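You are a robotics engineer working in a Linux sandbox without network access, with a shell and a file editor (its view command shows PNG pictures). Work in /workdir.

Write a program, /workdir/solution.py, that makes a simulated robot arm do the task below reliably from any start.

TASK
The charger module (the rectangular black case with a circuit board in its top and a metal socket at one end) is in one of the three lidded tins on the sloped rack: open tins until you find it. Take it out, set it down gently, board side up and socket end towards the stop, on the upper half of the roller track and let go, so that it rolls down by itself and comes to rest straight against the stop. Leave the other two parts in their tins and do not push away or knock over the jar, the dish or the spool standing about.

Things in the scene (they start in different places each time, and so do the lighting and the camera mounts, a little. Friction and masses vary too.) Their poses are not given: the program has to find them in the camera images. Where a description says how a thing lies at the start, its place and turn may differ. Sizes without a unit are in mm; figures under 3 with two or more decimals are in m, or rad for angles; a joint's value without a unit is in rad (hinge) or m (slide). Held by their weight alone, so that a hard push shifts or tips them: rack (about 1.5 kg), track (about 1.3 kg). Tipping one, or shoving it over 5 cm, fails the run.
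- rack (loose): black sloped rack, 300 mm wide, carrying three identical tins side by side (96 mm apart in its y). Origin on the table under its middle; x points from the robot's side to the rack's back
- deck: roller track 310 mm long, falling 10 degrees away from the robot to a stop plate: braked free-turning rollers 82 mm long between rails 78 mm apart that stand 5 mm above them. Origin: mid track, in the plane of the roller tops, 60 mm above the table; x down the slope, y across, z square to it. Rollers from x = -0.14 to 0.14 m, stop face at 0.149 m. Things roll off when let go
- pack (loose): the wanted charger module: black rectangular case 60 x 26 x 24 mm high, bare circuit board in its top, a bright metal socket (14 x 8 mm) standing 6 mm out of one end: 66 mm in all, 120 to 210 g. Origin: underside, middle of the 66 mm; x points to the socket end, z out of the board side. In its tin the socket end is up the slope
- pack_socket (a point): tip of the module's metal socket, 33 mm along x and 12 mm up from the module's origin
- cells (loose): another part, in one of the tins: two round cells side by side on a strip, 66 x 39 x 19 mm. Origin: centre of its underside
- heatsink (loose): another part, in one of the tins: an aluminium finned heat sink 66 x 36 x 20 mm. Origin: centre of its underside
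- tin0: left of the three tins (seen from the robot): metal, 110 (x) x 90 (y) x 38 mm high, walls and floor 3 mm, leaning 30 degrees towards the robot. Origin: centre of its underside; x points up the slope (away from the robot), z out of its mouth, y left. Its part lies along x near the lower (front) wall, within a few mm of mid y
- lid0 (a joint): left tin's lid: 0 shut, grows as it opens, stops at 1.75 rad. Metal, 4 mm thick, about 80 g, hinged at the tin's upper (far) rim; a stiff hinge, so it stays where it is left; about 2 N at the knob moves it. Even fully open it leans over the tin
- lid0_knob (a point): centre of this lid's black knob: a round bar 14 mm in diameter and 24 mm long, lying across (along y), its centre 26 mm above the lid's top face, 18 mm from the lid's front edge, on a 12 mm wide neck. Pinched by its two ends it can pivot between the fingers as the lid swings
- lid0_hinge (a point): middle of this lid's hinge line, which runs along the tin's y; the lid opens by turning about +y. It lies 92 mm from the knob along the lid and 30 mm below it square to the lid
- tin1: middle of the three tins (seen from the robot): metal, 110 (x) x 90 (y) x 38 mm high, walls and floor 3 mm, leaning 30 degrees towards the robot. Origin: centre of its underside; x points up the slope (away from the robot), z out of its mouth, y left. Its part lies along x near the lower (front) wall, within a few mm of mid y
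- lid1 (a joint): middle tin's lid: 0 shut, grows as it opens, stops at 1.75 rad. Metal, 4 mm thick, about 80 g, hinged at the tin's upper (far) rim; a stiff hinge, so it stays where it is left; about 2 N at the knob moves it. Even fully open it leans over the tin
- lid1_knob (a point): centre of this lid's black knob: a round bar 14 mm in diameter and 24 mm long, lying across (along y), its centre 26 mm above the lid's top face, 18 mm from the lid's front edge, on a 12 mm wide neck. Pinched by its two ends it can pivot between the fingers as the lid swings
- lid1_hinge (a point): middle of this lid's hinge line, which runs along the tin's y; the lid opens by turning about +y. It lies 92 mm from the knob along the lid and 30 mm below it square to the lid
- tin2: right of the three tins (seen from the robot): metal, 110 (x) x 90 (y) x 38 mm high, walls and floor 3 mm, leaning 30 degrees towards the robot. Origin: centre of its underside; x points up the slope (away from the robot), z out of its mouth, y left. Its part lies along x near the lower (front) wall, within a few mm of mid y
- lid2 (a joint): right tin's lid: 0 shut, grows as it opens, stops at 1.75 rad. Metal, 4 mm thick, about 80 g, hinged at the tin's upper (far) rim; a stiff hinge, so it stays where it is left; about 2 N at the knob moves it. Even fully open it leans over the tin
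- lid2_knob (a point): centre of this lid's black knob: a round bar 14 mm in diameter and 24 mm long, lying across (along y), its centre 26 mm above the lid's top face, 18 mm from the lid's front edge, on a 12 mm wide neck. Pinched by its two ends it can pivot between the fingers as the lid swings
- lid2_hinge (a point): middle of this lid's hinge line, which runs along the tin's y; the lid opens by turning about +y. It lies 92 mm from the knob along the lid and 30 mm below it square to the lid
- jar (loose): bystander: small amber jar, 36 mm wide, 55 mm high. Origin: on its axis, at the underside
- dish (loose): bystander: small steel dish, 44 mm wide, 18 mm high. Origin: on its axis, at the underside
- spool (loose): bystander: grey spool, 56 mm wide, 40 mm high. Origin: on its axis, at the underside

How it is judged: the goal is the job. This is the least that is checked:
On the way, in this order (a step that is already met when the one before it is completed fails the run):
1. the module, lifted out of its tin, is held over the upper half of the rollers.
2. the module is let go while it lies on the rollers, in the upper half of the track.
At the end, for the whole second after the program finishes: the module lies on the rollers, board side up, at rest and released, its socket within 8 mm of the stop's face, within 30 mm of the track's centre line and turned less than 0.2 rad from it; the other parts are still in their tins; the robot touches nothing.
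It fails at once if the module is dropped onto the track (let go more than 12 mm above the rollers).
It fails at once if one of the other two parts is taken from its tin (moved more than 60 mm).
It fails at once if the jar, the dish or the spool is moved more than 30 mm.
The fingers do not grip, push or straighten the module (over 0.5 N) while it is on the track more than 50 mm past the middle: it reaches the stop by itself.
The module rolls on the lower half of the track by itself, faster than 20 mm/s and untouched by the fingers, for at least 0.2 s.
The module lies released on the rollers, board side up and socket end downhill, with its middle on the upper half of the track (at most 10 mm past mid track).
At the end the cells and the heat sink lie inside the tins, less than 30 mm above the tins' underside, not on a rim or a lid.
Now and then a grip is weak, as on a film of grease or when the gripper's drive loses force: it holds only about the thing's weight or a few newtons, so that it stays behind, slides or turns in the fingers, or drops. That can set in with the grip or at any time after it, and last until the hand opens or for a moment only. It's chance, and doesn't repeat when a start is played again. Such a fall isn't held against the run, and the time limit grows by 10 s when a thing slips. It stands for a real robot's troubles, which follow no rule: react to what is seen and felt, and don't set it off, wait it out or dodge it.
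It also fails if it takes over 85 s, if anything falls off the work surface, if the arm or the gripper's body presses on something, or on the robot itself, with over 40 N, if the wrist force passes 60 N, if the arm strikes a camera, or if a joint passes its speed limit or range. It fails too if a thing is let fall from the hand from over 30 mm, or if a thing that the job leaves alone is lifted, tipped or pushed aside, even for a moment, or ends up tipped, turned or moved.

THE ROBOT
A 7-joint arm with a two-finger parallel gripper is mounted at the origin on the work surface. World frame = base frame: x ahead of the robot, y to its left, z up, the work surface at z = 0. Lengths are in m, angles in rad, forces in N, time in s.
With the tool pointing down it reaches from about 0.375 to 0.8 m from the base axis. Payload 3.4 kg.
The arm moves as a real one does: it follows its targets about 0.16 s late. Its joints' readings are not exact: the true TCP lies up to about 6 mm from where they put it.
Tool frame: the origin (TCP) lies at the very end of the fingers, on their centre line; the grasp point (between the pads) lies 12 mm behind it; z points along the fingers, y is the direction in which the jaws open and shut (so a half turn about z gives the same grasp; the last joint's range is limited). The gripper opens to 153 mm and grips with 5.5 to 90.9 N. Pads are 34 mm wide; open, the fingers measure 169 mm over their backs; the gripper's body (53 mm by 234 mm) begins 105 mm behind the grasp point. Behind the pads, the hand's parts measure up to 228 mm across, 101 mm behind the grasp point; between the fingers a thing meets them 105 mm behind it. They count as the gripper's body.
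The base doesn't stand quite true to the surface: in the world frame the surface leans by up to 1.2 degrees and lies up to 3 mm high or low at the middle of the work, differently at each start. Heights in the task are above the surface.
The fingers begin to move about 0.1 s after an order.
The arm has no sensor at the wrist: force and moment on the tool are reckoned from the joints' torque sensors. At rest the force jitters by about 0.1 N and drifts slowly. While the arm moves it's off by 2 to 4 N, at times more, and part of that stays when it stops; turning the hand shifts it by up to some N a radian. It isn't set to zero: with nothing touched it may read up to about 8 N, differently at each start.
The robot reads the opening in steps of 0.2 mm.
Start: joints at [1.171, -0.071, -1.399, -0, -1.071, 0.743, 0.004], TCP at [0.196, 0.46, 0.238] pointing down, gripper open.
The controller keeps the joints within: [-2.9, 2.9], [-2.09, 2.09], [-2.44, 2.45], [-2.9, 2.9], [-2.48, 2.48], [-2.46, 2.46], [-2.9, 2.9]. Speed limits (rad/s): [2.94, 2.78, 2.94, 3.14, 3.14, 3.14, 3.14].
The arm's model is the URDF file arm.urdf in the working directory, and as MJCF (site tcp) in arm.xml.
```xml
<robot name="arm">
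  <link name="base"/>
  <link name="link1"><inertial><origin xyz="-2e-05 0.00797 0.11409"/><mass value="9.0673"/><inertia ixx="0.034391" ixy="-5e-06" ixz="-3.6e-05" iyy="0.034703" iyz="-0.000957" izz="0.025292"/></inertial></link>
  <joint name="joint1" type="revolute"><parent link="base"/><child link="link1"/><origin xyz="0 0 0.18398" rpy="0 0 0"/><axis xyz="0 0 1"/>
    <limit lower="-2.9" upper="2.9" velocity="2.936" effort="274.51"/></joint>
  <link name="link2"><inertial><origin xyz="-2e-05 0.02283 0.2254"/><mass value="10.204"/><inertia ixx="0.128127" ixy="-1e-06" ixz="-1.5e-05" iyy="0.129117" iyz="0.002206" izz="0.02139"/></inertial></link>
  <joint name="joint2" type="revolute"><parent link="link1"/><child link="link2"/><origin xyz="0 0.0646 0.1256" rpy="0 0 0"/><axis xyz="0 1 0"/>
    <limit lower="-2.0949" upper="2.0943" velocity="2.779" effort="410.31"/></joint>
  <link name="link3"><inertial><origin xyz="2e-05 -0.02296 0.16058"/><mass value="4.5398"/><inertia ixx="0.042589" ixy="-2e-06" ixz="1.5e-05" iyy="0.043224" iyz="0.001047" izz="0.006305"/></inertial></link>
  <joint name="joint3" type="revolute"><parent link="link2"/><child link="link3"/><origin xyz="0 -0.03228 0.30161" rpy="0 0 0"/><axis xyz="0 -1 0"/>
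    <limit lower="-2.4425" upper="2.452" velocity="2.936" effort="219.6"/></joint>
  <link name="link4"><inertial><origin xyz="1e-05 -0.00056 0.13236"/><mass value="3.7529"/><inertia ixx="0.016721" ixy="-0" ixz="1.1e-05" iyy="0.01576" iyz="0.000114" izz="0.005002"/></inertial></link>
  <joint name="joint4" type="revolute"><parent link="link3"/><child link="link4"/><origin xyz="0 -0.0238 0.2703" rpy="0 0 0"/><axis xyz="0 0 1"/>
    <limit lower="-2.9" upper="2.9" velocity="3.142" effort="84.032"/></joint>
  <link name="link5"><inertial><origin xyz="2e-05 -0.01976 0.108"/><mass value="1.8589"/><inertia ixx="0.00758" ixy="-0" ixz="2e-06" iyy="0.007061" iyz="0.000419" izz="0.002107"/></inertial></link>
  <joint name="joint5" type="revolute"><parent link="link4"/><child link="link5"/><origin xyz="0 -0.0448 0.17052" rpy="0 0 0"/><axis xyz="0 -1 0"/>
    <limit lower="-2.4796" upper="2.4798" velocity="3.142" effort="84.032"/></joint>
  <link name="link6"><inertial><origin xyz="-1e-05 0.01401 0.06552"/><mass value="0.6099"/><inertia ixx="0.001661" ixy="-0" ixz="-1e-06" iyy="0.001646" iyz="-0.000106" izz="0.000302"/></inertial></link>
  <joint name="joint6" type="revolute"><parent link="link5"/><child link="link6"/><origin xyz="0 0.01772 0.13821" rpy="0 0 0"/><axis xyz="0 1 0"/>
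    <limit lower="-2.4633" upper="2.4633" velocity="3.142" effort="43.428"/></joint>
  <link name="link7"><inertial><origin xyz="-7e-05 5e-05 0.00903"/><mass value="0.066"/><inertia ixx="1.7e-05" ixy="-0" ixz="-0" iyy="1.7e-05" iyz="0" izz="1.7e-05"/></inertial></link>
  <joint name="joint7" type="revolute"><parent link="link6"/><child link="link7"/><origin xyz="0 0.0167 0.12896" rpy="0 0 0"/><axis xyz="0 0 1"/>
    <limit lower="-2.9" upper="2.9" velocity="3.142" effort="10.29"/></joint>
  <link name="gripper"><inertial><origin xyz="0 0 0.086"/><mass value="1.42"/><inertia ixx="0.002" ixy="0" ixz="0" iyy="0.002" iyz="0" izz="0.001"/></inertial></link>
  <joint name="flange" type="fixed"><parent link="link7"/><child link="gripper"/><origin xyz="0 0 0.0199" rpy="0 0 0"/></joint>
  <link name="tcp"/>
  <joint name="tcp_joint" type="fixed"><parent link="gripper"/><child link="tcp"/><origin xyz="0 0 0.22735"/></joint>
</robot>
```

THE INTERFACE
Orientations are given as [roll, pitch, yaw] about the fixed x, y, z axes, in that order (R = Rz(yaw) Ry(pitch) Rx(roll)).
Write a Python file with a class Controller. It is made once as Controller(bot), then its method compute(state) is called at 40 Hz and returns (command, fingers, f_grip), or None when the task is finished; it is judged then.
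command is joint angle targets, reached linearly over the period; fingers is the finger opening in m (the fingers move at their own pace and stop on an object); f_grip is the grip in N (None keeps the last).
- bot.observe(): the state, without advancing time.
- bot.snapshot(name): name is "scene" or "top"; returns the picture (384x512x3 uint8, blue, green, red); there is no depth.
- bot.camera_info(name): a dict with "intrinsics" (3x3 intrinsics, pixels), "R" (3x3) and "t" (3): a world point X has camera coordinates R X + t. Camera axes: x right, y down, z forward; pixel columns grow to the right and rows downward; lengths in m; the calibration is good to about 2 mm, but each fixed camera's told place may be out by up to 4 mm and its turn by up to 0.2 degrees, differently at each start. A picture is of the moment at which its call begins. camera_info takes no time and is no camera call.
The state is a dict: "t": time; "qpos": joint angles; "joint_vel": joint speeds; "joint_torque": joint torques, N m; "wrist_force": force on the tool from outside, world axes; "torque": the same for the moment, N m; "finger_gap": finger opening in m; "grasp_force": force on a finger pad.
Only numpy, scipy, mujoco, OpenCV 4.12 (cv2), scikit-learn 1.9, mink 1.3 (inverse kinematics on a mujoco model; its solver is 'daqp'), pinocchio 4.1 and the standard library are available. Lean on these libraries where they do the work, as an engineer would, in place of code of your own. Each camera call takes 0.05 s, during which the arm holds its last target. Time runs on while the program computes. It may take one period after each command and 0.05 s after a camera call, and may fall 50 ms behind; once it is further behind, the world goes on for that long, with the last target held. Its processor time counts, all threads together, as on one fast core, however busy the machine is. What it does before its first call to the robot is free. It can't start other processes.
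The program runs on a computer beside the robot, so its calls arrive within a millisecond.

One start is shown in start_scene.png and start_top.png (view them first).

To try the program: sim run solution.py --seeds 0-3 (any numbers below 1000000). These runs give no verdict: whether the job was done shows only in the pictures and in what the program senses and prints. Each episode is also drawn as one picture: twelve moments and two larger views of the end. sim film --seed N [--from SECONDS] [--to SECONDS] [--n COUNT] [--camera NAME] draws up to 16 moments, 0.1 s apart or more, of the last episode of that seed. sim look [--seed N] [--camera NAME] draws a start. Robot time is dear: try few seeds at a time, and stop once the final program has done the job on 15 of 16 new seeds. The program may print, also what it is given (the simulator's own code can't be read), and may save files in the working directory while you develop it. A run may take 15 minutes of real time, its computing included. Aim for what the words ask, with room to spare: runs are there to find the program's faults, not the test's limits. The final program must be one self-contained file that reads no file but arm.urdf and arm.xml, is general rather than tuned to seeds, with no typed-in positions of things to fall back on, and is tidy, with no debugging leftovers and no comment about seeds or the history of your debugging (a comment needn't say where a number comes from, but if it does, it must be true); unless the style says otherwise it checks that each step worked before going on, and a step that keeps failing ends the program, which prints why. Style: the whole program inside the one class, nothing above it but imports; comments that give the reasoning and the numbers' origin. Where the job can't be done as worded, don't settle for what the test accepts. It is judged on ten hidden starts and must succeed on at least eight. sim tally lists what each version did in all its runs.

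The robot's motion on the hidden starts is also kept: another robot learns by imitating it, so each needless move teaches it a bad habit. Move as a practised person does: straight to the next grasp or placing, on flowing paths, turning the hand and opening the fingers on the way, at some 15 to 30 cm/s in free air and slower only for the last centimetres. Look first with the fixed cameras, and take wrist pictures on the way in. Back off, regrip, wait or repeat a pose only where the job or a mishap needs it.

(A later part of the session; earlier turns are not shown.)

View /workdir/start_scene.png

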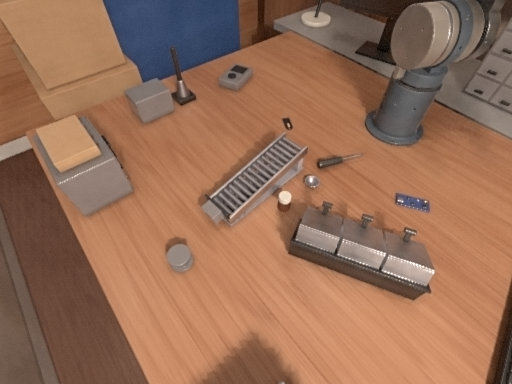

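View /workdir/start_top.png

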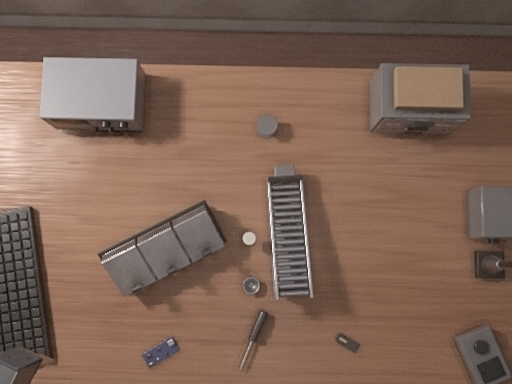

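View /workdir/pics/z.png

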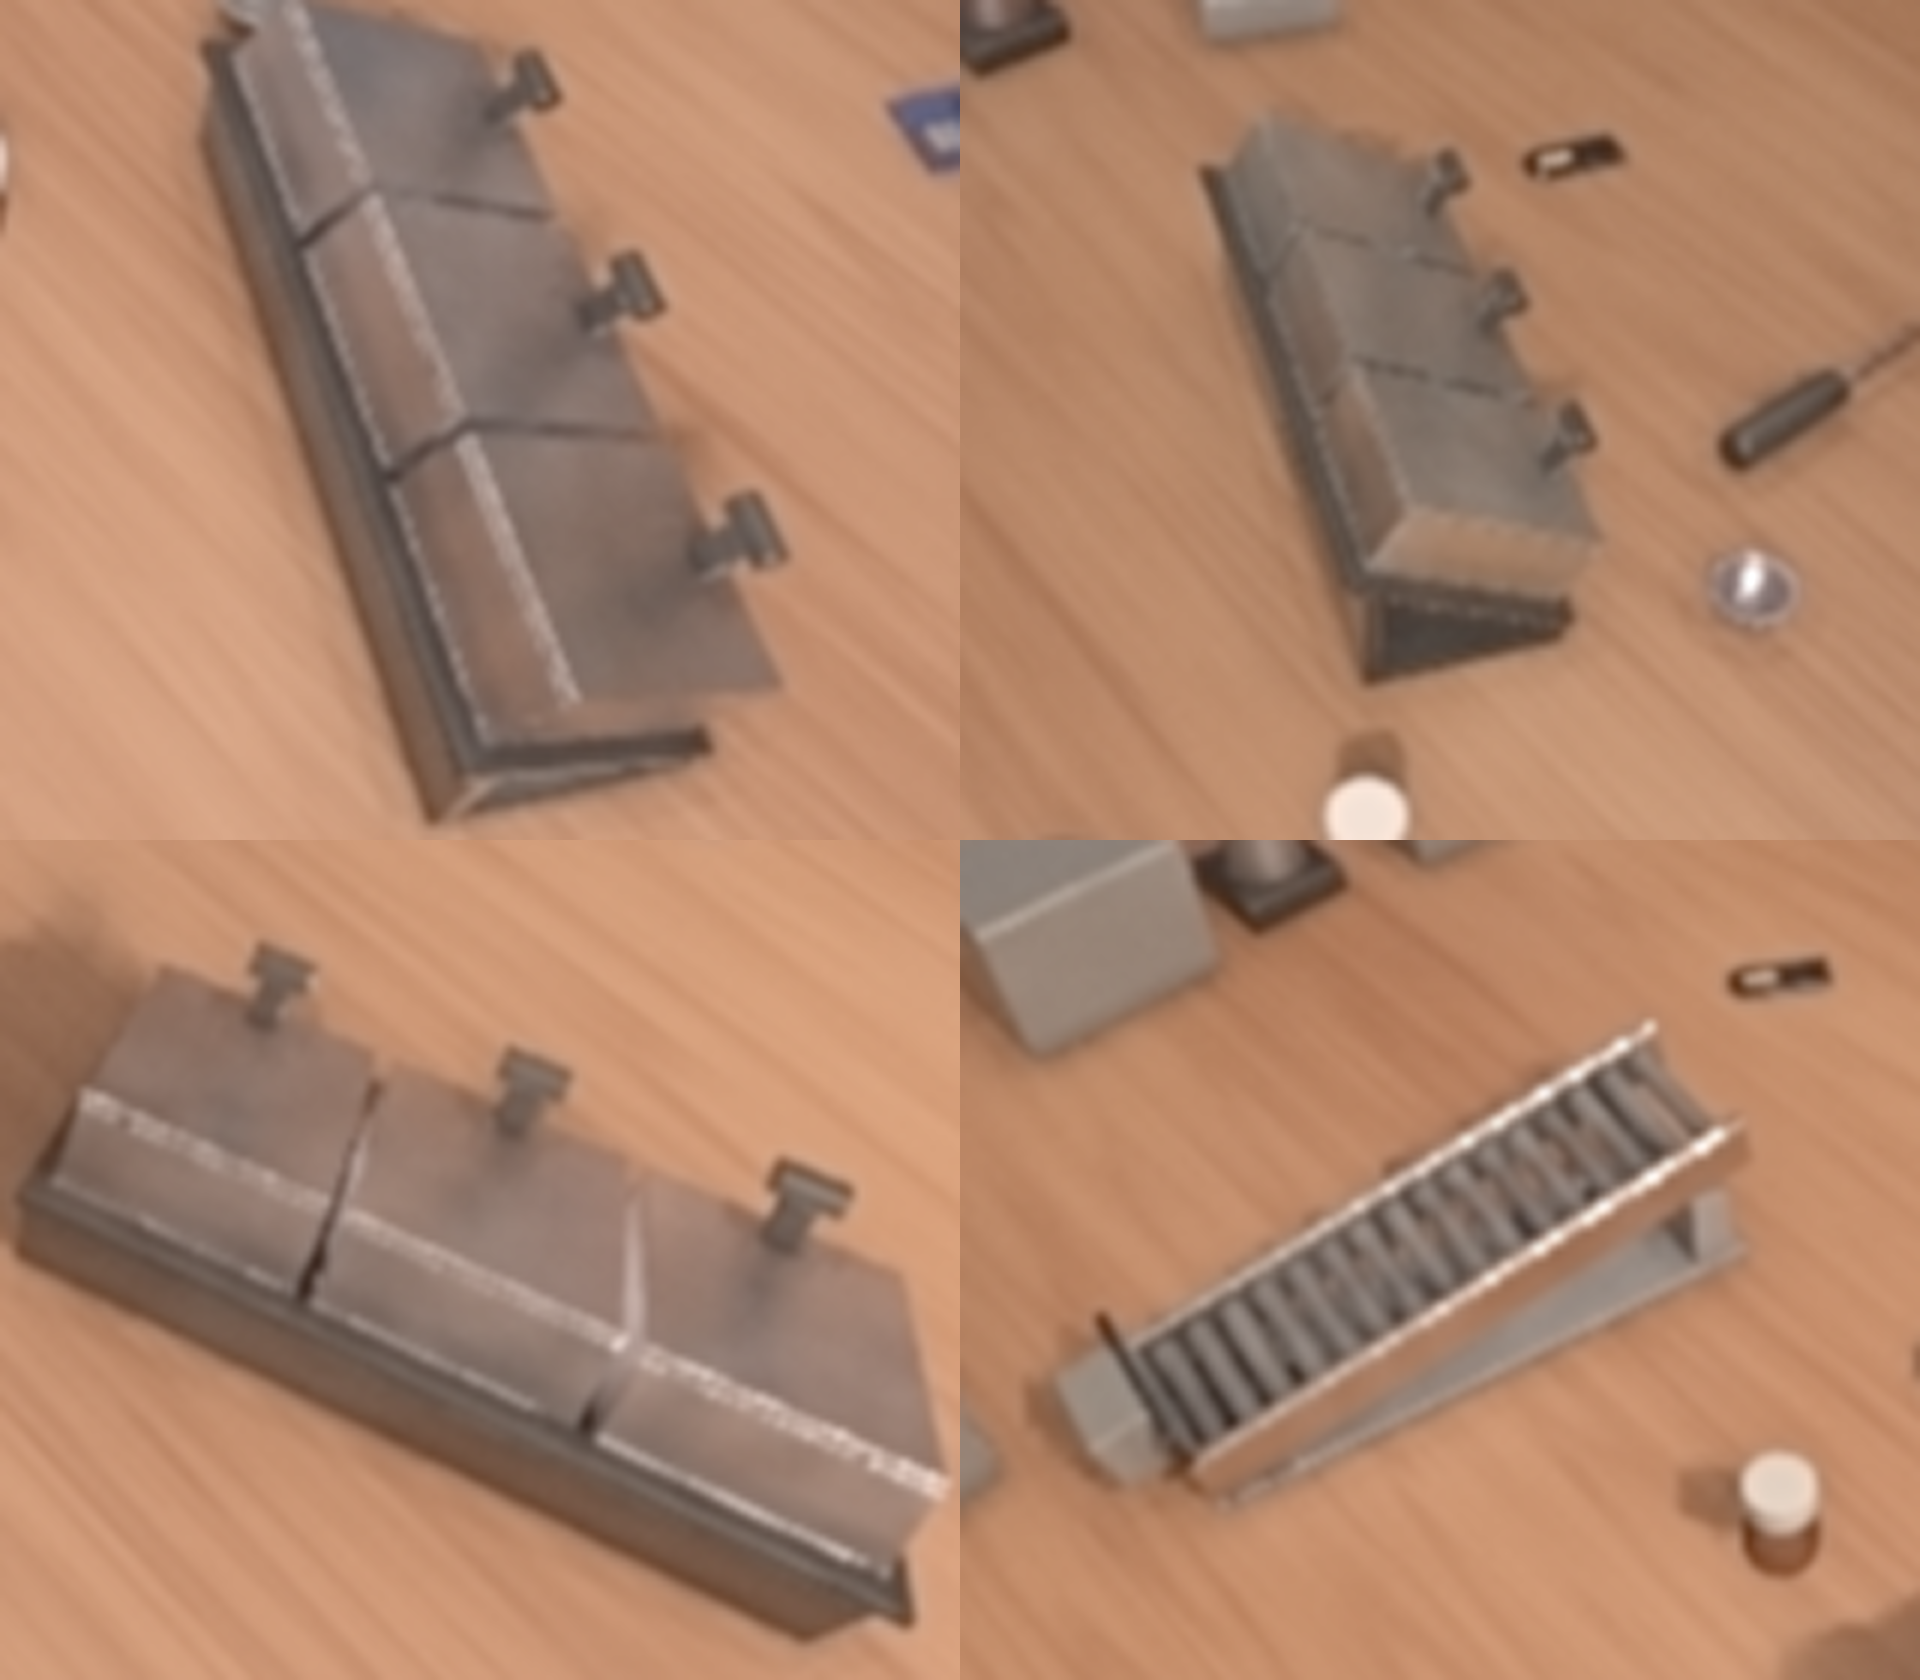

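```bash
cd /workdir; cat > per.py <<'E'
import numpy as np, cv2, pickle, itertools, time
from scipy.optimize import minimize, least_squares
from scipy.spatial.transform import Rotation as Rot
def ry(a): return Rot.from_euler('y',a).as_matrix()
def rz(a): c,s=np.cos(a),np.sin(a); return np.array([[c,-s,0],[s,c,0],[0,0,1]])
def load(s):
    d=pickle.load(open(f'data/s{s}.pkl','rb')); V={}
    for n in ('top','scene'):
        i=d[n+'_info']; V[n]=view(d[n][0],i)
    return V
def view(im,i):
    v=dict(K=i['intrinsics'],R=i['R'],t=i['t'],eye=-i['R'].T@i['t'],im=im)
    f=im.astype('f')+8
    L=np.log(f.sum(2)); C=(f[...,2]-f[...,0])/f.sum(2)
    v['C']=C
    v['g']=[]
    for sg in (1.6,0.7):
        ch=[cv2.GaussianBlur(L,(0,0),sg),4*cv2.GaussianBlur(C,(0,0),max(sg,1.))]
        v['g'].append(np.dstack([cv2.Sobel(c,cv2.CV_32F,*d)/8*sg for c in ch for d in((1,0),(0,1))]))
    return v
def proj(v,X):
    c=(X@v['R'].T+v['t'])@v['K'].T; return c[...,:2]/c[...,2:]
def samp(a,uv):
    uv=np.asarray(uv,'f'); return cv2.remap(a,uv.reshape(-1,uv.shape[-2],2),None,cv2.INTER_LINEAR,borderMode=cv2.BORDER_REPLICATE)
def box(R,o,x,y,z,w=1.):
    b=np.array([x,y,z])/1000.; return (R,np.array(o)+R@b.mean(1),(b[:,1]-b[:,0])/2,w)
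RT=ry(-np.pi/6); RD=ry(np.radians(10))
def rack(p):
    o=[0,0,p['z0']/1000]; B=[]
    for y in (96,0,-96):
        B+=[box(RT,o,(-55,55),(y-45,y+45),(0,42)),box(RT,o,(-43,-31),(y-12,y+12),(62,74),3),box(RT,o,(-41,-33),(y-6,y+6),(42,62),2)]
    B+=[box(RT,o,(p['pf'],p['pb']),(-150,150),(-p['pt'],0)),box(np.eye(3),[0,0,0],(p['wb']-6,p['wb']),(-150,150),(0,p['wh']),.5)]
    return B
PR=dict(z0=45,pf=-60,pb=62,pt=6,wb=55,wh=68)
def track(p):
    o=[0,0,.06]
    return [box(RD,o,(p['r0'],p['r1']),y,(-p['rd'],5)) for y in((39,p['ro']),(-p['ro'],-39))]+[box(RD,o,(149,155),(-p['sw'],p['sw']),(-10,p['sh'])),box(RD,o,(155,p['b1']),(-p['bw'],p['bw']),(-5,p['bh']))]
PT=dict(r0=-155,r1=155,rd=18,ro=45,sw=45,sh=30,b1=185,bw=25,bh=25)
def edges(B,eye,step=.005):
    P,T,W=[],[],[]
    for R,c,h,w in B:
        for a in range(3):
            n=max(1,int(2*h[a]/step)); b,d=(a+1)%3,(a+2)%3
            for s1,s2 in itertools.product((-1,1),repeat=2):
                q=np.zeros((n,3)); q[:,a]=((np.arange(n)+.5)/n*2-1)*h[a]; q[:,b]=s1*h[b]; q[:,d]=s2*h[d]
                e=R.T@(eye-c); f1=s1*e[b]>h[b]; f2=s2*e[d]>h[d]
                if not(f1 or f2): continue
                P.append(c+q@R.T); T.append(np.tile(R[:,a],(n,1))); W.append(np.full(n,w*(1 if f1!=f2 else .3)))
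    P,T,W=map(np.concatenate,(P,T,W)); ok=np.ones(len(P),bool)
    for R,c,h,w in B:
        o=(P-c)@R; d=(eye-P)@R+1e-12; h=h-3e-4
        t1,t2=(-h-o)/d,(h-o)/d
        ok&=~(np.maximum(np.minimum(t1,t2).max(1),0)<np.maximum(t1,t2).min(1))
    return P[ok],T[ok],W[ok]
def scorer(v,B,pose,z=0):
    R=rz(pose[2]); o=np.array([pose[0],pose[1],z])
    P,T,W=edges(B,R.T@(v['eye']-o))
    d=proj(v,(P+1e-3*T)@R.T+o)-proj(v,P@R.T+o); l=np.linalg.norm(d,axis=1); W=W*l/l.max()
    n=np.c_[-d[:,1],d[:,0]]/l[:,None]; W=W/W.sum()
    def f(p,lev):
        g=samp(v['g'][lev],proj(v,P@rz(p[2]).T+[p[0],p[1],z]))[0]
        m=np.hypot(g[:,0]*n[:,0]+g[:,1]*n[:,1],g[:,2]*n[:,0]+g[:,3]*n[:,1])
        return W@(m/(m+.1))
    return f,P
def coarse(v,B,span):
    cell=.005; xs=np.arange(.1,1.05,cell); ys=np.arange(-.65,.65,cell)
    X=np.stack(np.broadcast_arrays(xs[:,None],ys[None],.07),-1)
    C=samp(cv2.GaussianBlur(v['C'],(0,0),.8),proj(v,X)); G=np.clip(2*(.85-C/np.median(C)),0,1).astype('f')
    k=48; best=[]
    corners=np.array([c+R@(h*s) for R,c,h,w in B for s in itertools.product((-1,1),repeat=3)])
    for yaw in np.arange(-span,span+.01,.06):
        M=np.zeros((2*k+1,2*k+1),'uint8')
        cv2.fillConvexPoly(M,cv2.convexHull(np.round((corners@rz(yaw).T)[:,1::-1]/cell+k).astype('int32')),1)
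        ring=cv2.dilate(M,np.ones((9,9)))-M
        S=cv2.filter2D(G,-1,(M/M.sum()-ring/ring.sum()).astype('f'))
        r=np.hypot(X[...,0],X[...,1]); S[(r<.3)|(r>.8)]=-1
        i,j=np.unravel_index(S.argmax(),S.shape); best.append((S[i,j],xs[i],ys[j],yaw))
    b=max(best); return np.array(b[1:]),b[0]
def refine(v,B,p,rng,z=0):
    f,_=scorer(v,B,p,z); sc=np.array([.003,.003,.02]); p=np.array(p)
    c=[p+sc*d for d in itertools.product(range(-rng,rng+1),range(-rng,rng+1),(-2,-1,0,1,2) if rng>2 else (0,))]
    p=max(c,key=lambda q:f(q,1))
    f,_=scorer(v,B,p,z)
    r=minimize(lambda d:-f(p+d*sc,1),np.zeros(3),method='Nelder-Mead',options=dict(initial_simplex=np.vstack([np.zeros(3),.6*np.eye(3)]),xatol=.03,fatol=1e-4))
    return p+r.x*sc,-r.fun
def draw(v,B,p,k=5,w=80,z=0):
    _,P=scorer(v,B,p,z); uv=proj(v,P@rz(p[2]).T+[p[0],p[1],z]); c=np.round(uv.mean(0))
    im=cv2.resize(cv2.getRectSubPix(v['im'],(2*w+1,2*w+1),tuple(c)),None,fx=k,fy=k,interpolation=cv2.INTER_CUBIC)
    for q in (uv-c+w+.5)*k-.5: cv2.circle(im,tuple(np.round(q).astype(int).tolist()),1,(0,255,0),-1)
    return im
if __name__=='__main__':
    out={}
    for s in range(24):
        V=load(s); t=time.time()
        for nm,B,sp in(('rack',rack(PR),.9),('track',track(PT),.6)):
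            p,c=coarse(V['top'],B,sp); p1,s1=refine(V['top'],B,p,5); p2,s2=refine(V['scene'],B,p1,4)
            out[s,nm]=(p1,p2)
            print(s,nm,p.round(3),round(c,2),(p1-p).round(3),round(s1,2),(p2-p1).round(4),round(s2,2))
    print(time.time()-t)
    pickle.dump(out,open('fits.pkl','wb'))
    rows=[]
    for s in (4,5):
        V=load(s); rows.append(np.hstack([draw(V[n],B,out[s,nm][i],k=4) for nm,B in(('rack',rack(PR)),('track',track(PT))) for i,n in enumerate(('top','scene'))]))
    cv2.imwrite('pics/z.png',np.vstack(rows))
E
python per.py
```

View /workdir/pics/z.png

```text
0 rack [ 0.535  0.1   -0.18 ] 0.78 [-0.     0.004 -0.033] 0.47 [-0.0141 -0.0065  0.0054] 0.37
0 track [ 0.565 -0.15   0.12 ] 0.87 [ 0.    -0.002 -0.027] 0.59 [-0.0081 -0.0035  0.0024] 0.45
1 rack [ 0.505 -0.21   0.36 ] 0.84 [-0.005  0.001  0.032] 0.52 [ 0.0019 -0.0063  0.001 ] 0.46
1 track [ 0.575  0.255 -0.06 ] 0.86 [-0.004  0.002  0.021] 0.59 [ 0.005  -0.0069  0.0031] 0.54
2 rack [ 0.475  0.28  -0.18 ] 0.76 [-0.002  0.002 -0.052] 0.43 [-0.01    0.0006  0.0109] 0.48
2 track [ 0.595 -0.2   -0.18 ] 0.86 [-0.003 -0.004  0.003] 0.55 [-0.0034  0.0092  0.0028] 0.46
3 rack [ 0.595 -0.115 -0.   ] 0.84 [-0.004 -0.    -0.034] 0.5 [-0.0004  0.0052 -0.0018] 0.42
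3 track [ 0.655  0.115 -0.12 ] 0.89 [ 0.003  0.004 -0.016] 0.55 [-0.0009 -0.0002  0.0008] 0.49
4 rack [0.595 0.305 0.36 ] 0.83 [-0.005 -0.001 -0.012] 0.46 [-0.0049 -0.0002  0.0032] 0.41
4 track [ 0.535 -0.31  -0.12 ] 0.82 [-0.003 -0.01  -0.013] 0.53 [0.0031 0.0004 0.0164] 0.46
5 rack [ 0.51 -0.18 -0.36] 0.83 [-0.005 -0.003 -0.002] 0.52 [ 0.0024 -0.001   0.0003] 0.38
5 track [ 0.66  0.25 -0.24] 0.84 [-0.003  0.006  0.058] 0.59 [-0.0009 -0.0018  0.0093] 0.56
6 rack [ 0.62  0.13 -0.18] 0.86 [-0.     0.001 -0.012] 0.47 [0.0002 0.0012 0.004 ] 0.4
6 track [ 0.63  -0.115 -0.06 ] 0.86 [-0.005 -0.004 -0.006] 0.56 [0.0051 0.0024 0.0067] 0.42
7 rack [ 0.52  -0.225 -0.48 ] 0.83 [ 0.001  0.001 -0.   ] 0.52 [-0.0007  0.0031  0.0049] 0.4
7 track [0.555 0.31  0.12 ] 0.79 [-0.004  0.006  0.017] 0.52 [-0.0013  0.0005 -0.0058] 0.56
8 rack [0.59  0.125 0.12 ] 0.81 [-0.004  0.    -0.024] 0.49 [-0.0003  0.0003  0.0046] 0.39
8 track [ 0.57  -0.265 -0.   ] 0.81 [-0.001 -0.004 -0.05 ] 0.54 [0.0042 0.0039 0.0004] 0.46
9 rack [ 0.575 -0.14  -0.24 ] 0.75 [-0.005 -0.001  0.003] 0.54 [-0.01    0.      0.0023] 0.39
9 track [0.65 0.22 0.12] 0.87 [-0.007  0.002  0.042] 0.63 [-0.0053 -0.      0.0048] 0.53
10 rack [ 0.585  0.2   -0.   ] 0.79 [-0.002  0.003 -0.042] 0.42 [-0.0048  0.0011  0.0095] 0.41
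10 track [ 0.52 -0.26  0.12] 0.83 [ 0.003 -0.006  0.017] 0.57 [0.001  0.0042 0.0103] 0.42
11 rack [0.53  0.155 0.12 ] 0.8 [-0.003 -0.001  0.054] 0.47 [ 0.0031 -0.0013 -0.001 ] 0.44
11 track [ 0.525 -0.13  -0.12 ] 0.89 [ 0.002 -0.003 -0.03 ] 0.6 [ 0.0053  0.0029 -0.0002] 0.44
12 rack [ 0.58 -0.17  0.06] 0.85 [-0.004 -0.002  0.004] 0.55 [-0.0032 -0.0023 -0.0059] 0.35
12 track [ 0.575  0.175 -0.12 ] 0.86 [-0.008  0.007 -0.034] 0.6 [ 0.0015 -0.0023 -0.0076] 0.46
13 rack [ 0.5   -0.235 -0.   ] 0.78 [-0.003 -0.    -0.058] 0.45 [-0.0091 -0.0021  0.002 ] 0.41
13 track [ 0.605  0.21  -0.24 ] 0.85 [-0.008  0.009  0.037] 0.56 [-0.003  -0.006  -0.0008] 0.47
14 rack [ 0.625 -0.085  0.6  ] 0.87 [-0.006  0.004  0.025] 0.47 [-0.0008 -0.0032 -0.0067] 0.39
14 track [0.53 0.3  0.06] 0.79 [-0.011  0.003  0.026] 0.59 [-0.0028 -0.002  -0.0038] 0.51
15 rack [ 0.55   0.195 -0.48 ] 0.7 [-0.004 -0.001 -0.012] 0.39 [-0.0026 -0.003   0.0075] 0.42
15 track [ 0.575 -0.275 -0.   ] 0.8 [-0.001 -0.006 -0.054] 0.53 [ 0.0039  0.0079 -0.0135] 0.42
16 rack [ 0.605 -0.165  0.42 ] 0.86 [-0.005  0.     0.002] 0.53 [-0.0003  0.0051 -0.0093] 0.48
16 track [0.5  0.12 0.12] 0.89 [-0.005  0.004  0.016] 0.63 [0.0062 0.0058 0.0029] 0.47
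17 rack [0.58 0.24 0.3 ] 0.86 [-0.002 -0.001  0.004] 0.44 [ 0.0016 -0.0062  0.0087] 0.46
17 track [ 0.555 -0.175  0.06 ] 0.84 [-0.001 -0.005 -0.012] 0.51 [ 0.0083 -0.0009 -0.0025] 0.47
18 rack [ 0.625 -0.14   0.12 ] 0.81 [ 0.001 -0.003  0.041] 0.5 [-0.003  -0.001  -0.0063] 0.39
18 track [ 0.62   0.215 -0.   ] 0.87 [-0.001  0.005  0.037] 0.61 [-0.0005 -0.0031 -0.004 ] 0.51
19 rack [ 0.475 -0.175 -0.24 ] 0.79 [-0.003 -0.003  0.054] 0.51 [-0.0057 -0.0011  0.0046] 0.44
19 track [ 0.64   0.135 -0.   ] 0.87 [-0.004  0.005  0.02 ] 0.56 [-0.0036 -0.0039 -0.0016] 0.52
20 rack [ 0.54  -0.315 -0.18 ] 0.8 [-0.002 -0.001  0.004] 0.42 [-0.0053 -0.0019 -0.0067] 0.4
20 track [0.5  0.2  0.18] 0.86 [0.002 0.007 0.011] 0.6 [ 0.0021 -0.0005  0.0007] 0.56
21 rack [0.59  0.255 0.12 ] 0.73 [-0.003 -0.002  0.022] 0.39 [-0.0097 -0.0065 -0.0064] 0.45
21 track [ 0.625 -0.235 -0.12 ] 0.86 [-0.002 -0.005 -0.034] 0.52 [-0.0045 -0.0065  0.0076] 0.46
22 rack [ 0.615 -0.15   0.36 ] 0.86 [ 0.    -0.001  0.012] 0.5 [-0.0047  0.0025  0.0018] 0.41
22 track [0.535 0.195 0.12 ] 0.87 [0.    0.006 0.007] 0.49 [-0.0013  0.0032  0.0079] 0.47
23 rack [0.625 0.22  0.12 ] 0.85 [ 0. -0.  0.] 0.53 [-0.006   0.0034  0.002 ] 0.44
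23 track [ 0.605 -0.285 -0.12 ] 0.83 [-0.002 -0.008  0.001] 0.52 [-0.0041  0.0031 -0.008 ] 0.43
0.2855031490325928
```

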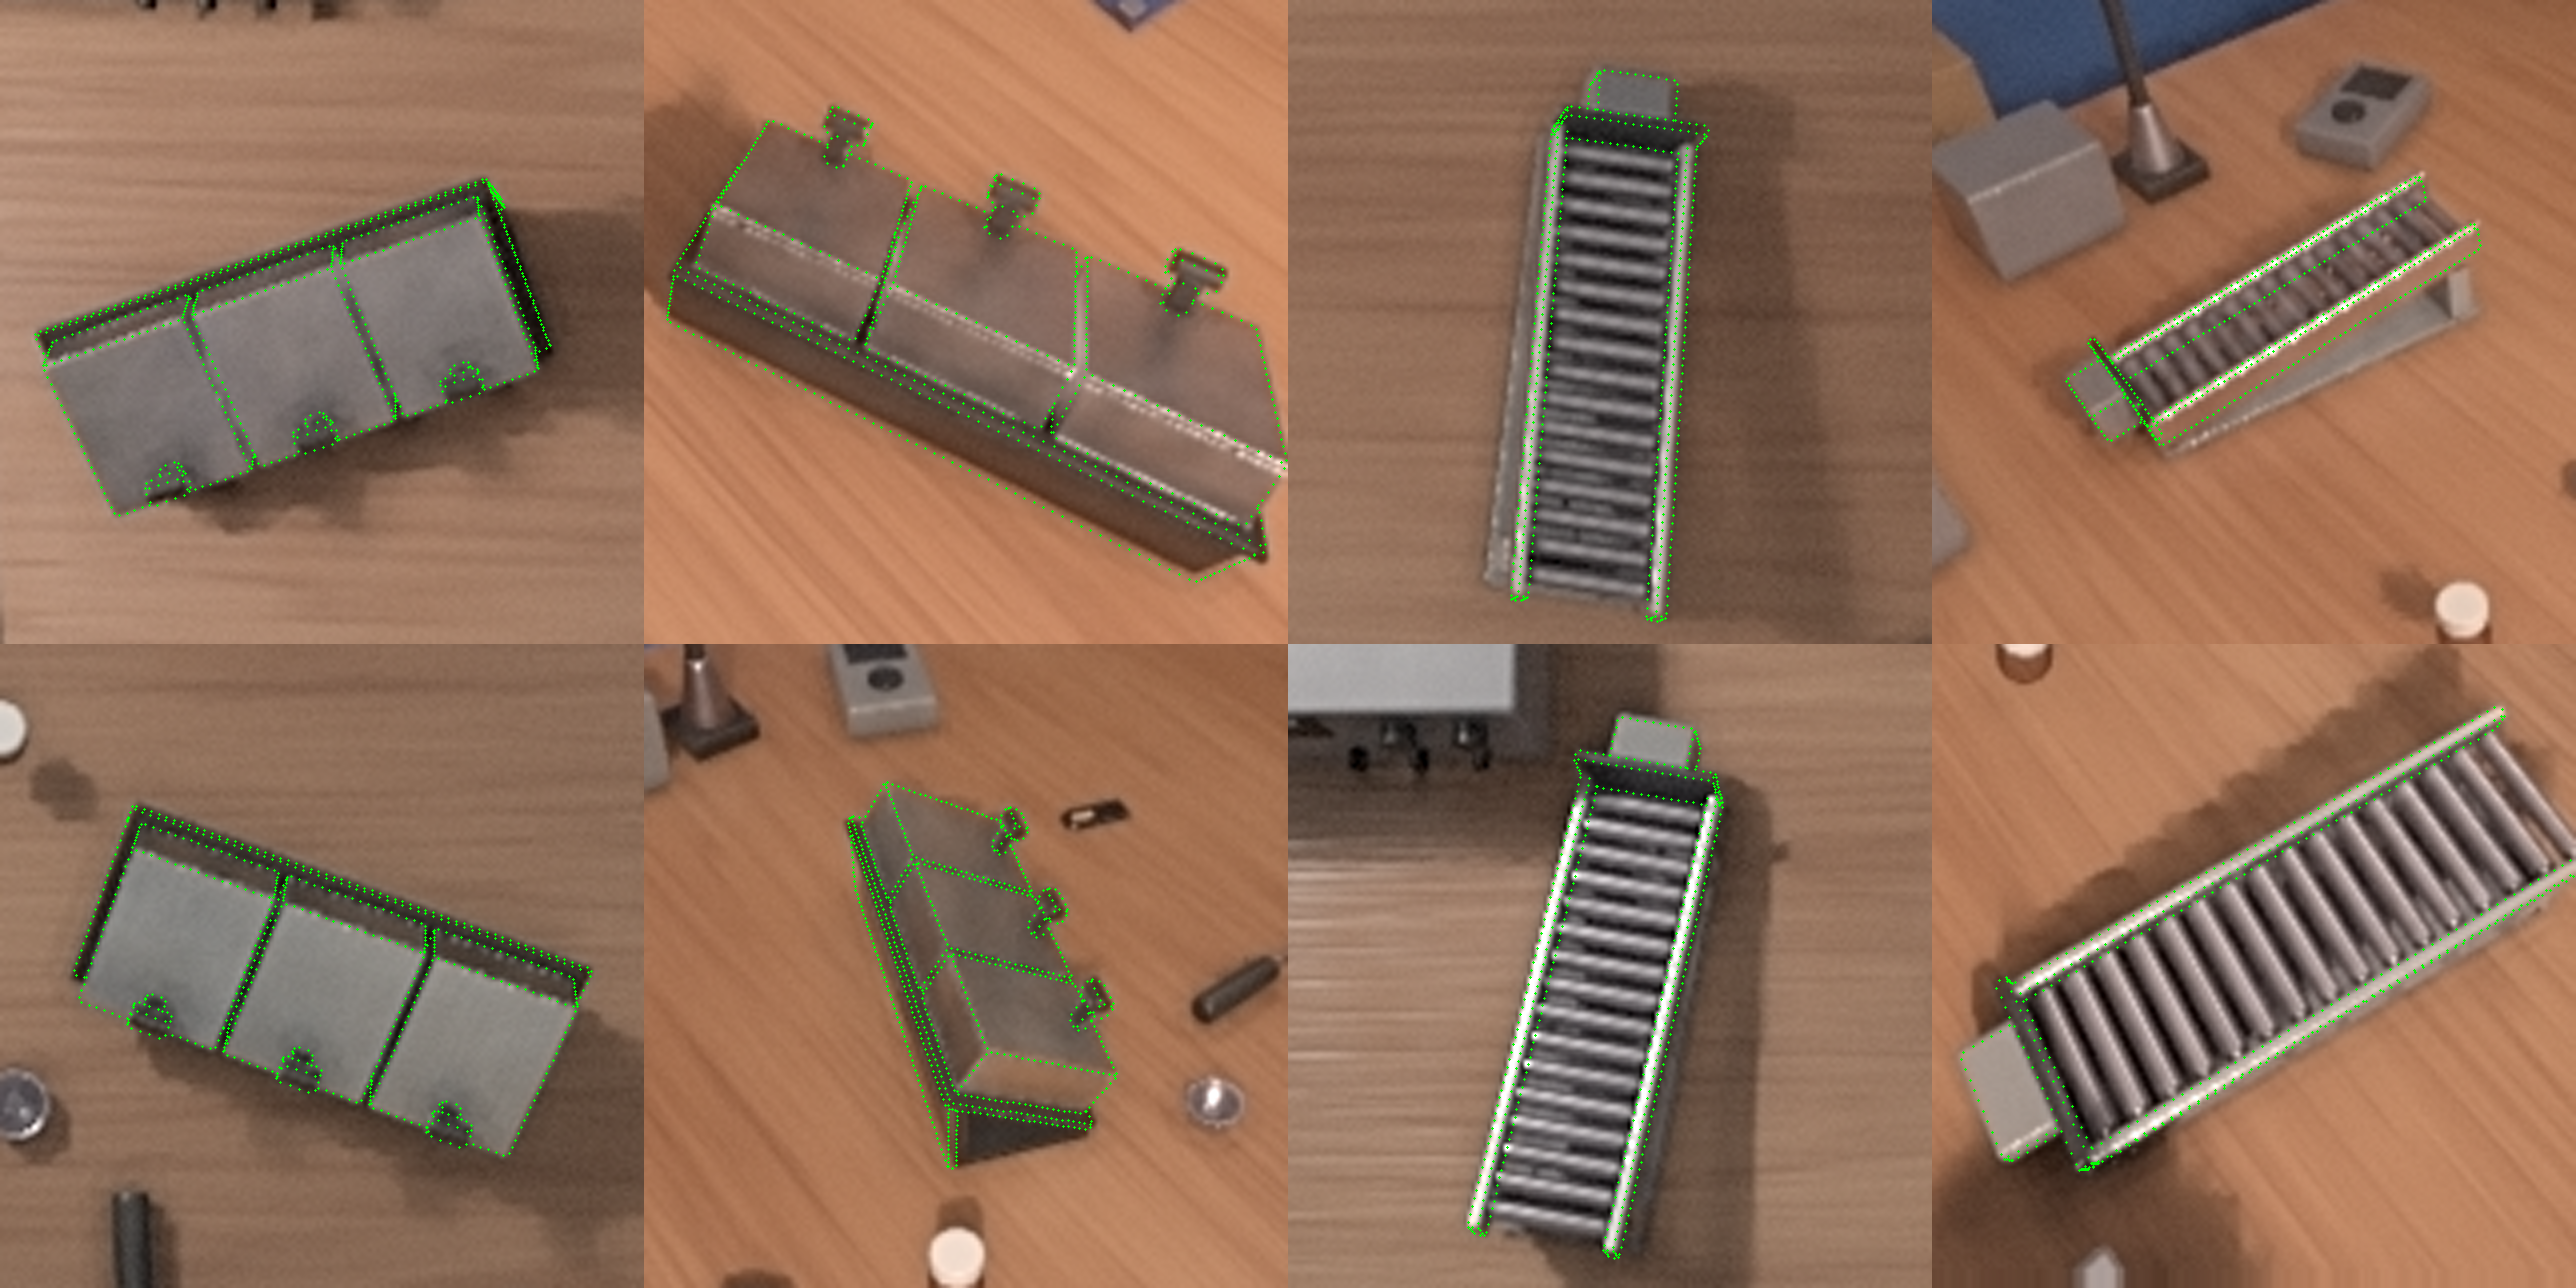

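```bash
cd /workdir; cat > shape.py <<'E'
from per import *
VV=[load(s) for s in range(24)]; out=pickle.load(open('fits.pkl','rb'))
PR['z0']=49; PR['wh']=72
for it in range(3):
  for nm,mk,P in(('rack',rack,PR),('track',track,PT)):
    B=mk(P); dz=[];res=[]
    for s,V in enumerate(VV):
        p1,_=refine(V['top'],B,out[s,nm][0],1); p2,_=refine(V['scene'],B,out[s,nm][1],1 if it else 2); out[s,nm]=(p1,p2)
        sl=lambda v:(v['eye'][:2]-p1[:2])/(v['eye'][2]-.08)
        a=sl(V['top'])-sl(V['scene']); d=p2[:2]-p1[:2]; z=a@d/(a@a); dz.append(z); res.append(np.r_[d-a*z,p2[2]-p1[2]])
    print(nm,'dz',np.mean(dz),np.std(dz),'res',np.mean(res,0),np.std(res,0))
    def sc(P):
        B=mk(P); return np.mean([scorer(V[n],B,out[s,nm][i])[0](out[s,nm][i],1) for s,V in enumerate(VV[:12]) for i,n in enumerate(('top','scene'))])
    for k in P:
        if k=='z0' or it==2: continue
        c=[(sc({**P,k:P[k]+d}),P[k]+d) for d in(-4,-2,-1,0,1,2,4)]; P[k]=max(c)[1]
    print(P)
E
python shape.py
```

```text
rack dz 0.0002858227886790475 0.005620509302904993 res [-0.00094496  0.00085968  0.00100132] [0.00220637 0.00263644 0.00558553]
{'z0': 49, 'pf': -64, 'pb': 63, 'pt': 6, 'wb': 51, 'wh': 70}
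track dz -0.0005822389656078937 0.0053049469501821505 res [ 1.40131982e-05 -4.06221788e-04  1.52495127e-03] [0.00231889 0.00271326 0.00593258]
{'r0': -151, 'r1': 151, 'rd': 17, 'ro': 45, 'sw': 41, 'sh': 29, 'b1': 185, 'bw': 25, 'bh': 29}
rack dz -0.00017125691416369727 0.005614591651774552 res [-0.00078267  0.00067916  0.00143269] [0.00216991 0.0026188  0.00558024]
{'z0': 49, 'pf': -64, 'pb': 63, 'pt': 6, 'wb': 50, 'wh': 66}
track dz -0.0012479888024660689 0.005314667304717369 res [ 0.00027628 -0.00067414  0.00148733] [0.00233173 0.00271592 0.00689383]
{'r0': -151, 'r1': 151, 'rd': 17, 'ro': 45, 'sw': 37, 'sh': 29, 'b1': 185, 'bw': 25, 'bh': 29}
rack dz -0.00023098520903642875 0.005631010873536108 res [-0.00076309  0.00066431  0.00142839] [0.00217446 0.00262592 0.00549233]
{'z0': 49, 'pf': -64, 'pb': 63, 'pt': 6, 'wb': 50, 'wh': 66}
track dz -0.0013139389993863792 0.005208139203279146 res [ 0.00033572 -0.00072305  0.0016787 ] [0.00230051 0.00268482 0.00640637]
{'r0': -151, 'r1': 151, 'rd': 17, 'ro': 45, 'sw': 37, 'sh': 29, 'b1': 185, 'bw': 25, 'bh': 29}
```

```bash
cd /workdir; cat > kin.py <<'E'
import mujoco,mink,numpy as np,time
from per import rz,ry
m=mujoco.MjModel.from_xml_path('arm.xml'); q0=np.array([1.171,-0.071,-1.399,0,-1.071,0.743,0.004])
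def ik(p,R,w):
    c=mink.Configuration(m); q=q0.copy(); q[0]=np.arctan2(p[1],p[0]); c.update(q)
    t=mink.FrameTask('tcp','site',1,.5); t.set_target(mink.SE3.from_rotation_and_translation(mink.SO3.from_matrix(R),p))
    ps=mink.PostureTask(m,np.array(w)*2e-3); ps.set_target(q0)
    for i in range(60):
        v=mink.solve_ik(c,[t,ps],1,'daqp',damping=1e-6); c.integrate_inplace(v*min(1,.2/abs(v).max()),1)
    return c,np.linalg.norm(t.compute_error(c))
for x,y,z,yaw,lean in [(.36,.08,.12,0,.52),(.42,.08,.06,0,.52),(.37,.3,.12,-.6,.52),(.45,.3,.12,-.6,.52),(.55,.1,.12,0,.52),(.65,.4,.2,0,0),(.6,.3,.08,0,-.17),(.42,.12,.08,0,-.17)]:
    c,e=ik(np.array([x,y,z]),rz(yaw)@ry(np.pi-lean),[0,1,1,1,1,1,0])
    print((x,y,z,yaw,lean),c.q.round(2),round(e,5)); print('   ',*[c.data.xpos[i].round(2) for i in(3,5,6)])
E
python kin.py
```

```text
(0.36, 0.08, 0.12, 0, 0.52) [ 0.67 -1.18 -2.42 -0.31 -1.53 -0.05  0.63] 8e-05
    [-0.24 -0.15  0.43] [0.13 0.06 0.58] [0.18 0.07 0.45]
(0.42, 0.08, 0.06, 0, 0.52) [ 0.47 -0.91 -2.44 -0.25 -1.3  -0.15  0.52] 7e-05
    [-0.23 -0.08  0.49] [0.2  0.06 0.52] [0.24 0.07 0.39]
(0.37, 0.3, 0.12, -0.6, 0.52) [ 1.21 -0.12 -1.81 -0.5  -1.07  0.51  1.84] 2e-05
    [-0.04 -0.02  0.61] [0.17 0.37 0.58] [0.23 0.4  0.45]
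(0.45, 0.3, 0.12, -0.6, 0.52) [ 1.06 -0.   -1.71 -0.52 -0.98  0.51  1.71] 1e-05
    [-0.03  0.02  0.61] [0.24 0.37 0.57] [0.31 0.4  0.45]
(0.55, 0.1, 0.12, 0, 0.52) [ 0.33 -0.49 -2.1  -0.19 -0.94  0.1   0.38] 4e-05
    [-0.14 -0.02  0.58] [0.29 0.06 0.57] [0.37 0.08 0.45]
(0.65, 0.4, 0.2, 0, 0) [ 0.55  0.75 -0.6  -0.   -0.6   1.19  0.55] 8e-05
    [0.16 0.14 0.53] [0.56 0.3  0.63] [0.66 0.39 0.58]
(0.6, 0.3, 0.08, 0, -0.17) [ 0.42  0.67 -0.91  0.07 -0.75  0.97  0.42] 4e-05
    [0.16 0.11 0.55] [0.59 0.22 0.54] [0.67 0.28 0.45]
(0.42, 0.12, 0.08, 0, -0.17) [ 0.24 -0.   -1.65  0.04 -1.05  0.61  0.24] 1e-05
    [-0.01  0.03  0.61] [0.44 0.07 0.57] [0.49 0.1  0.45]
```

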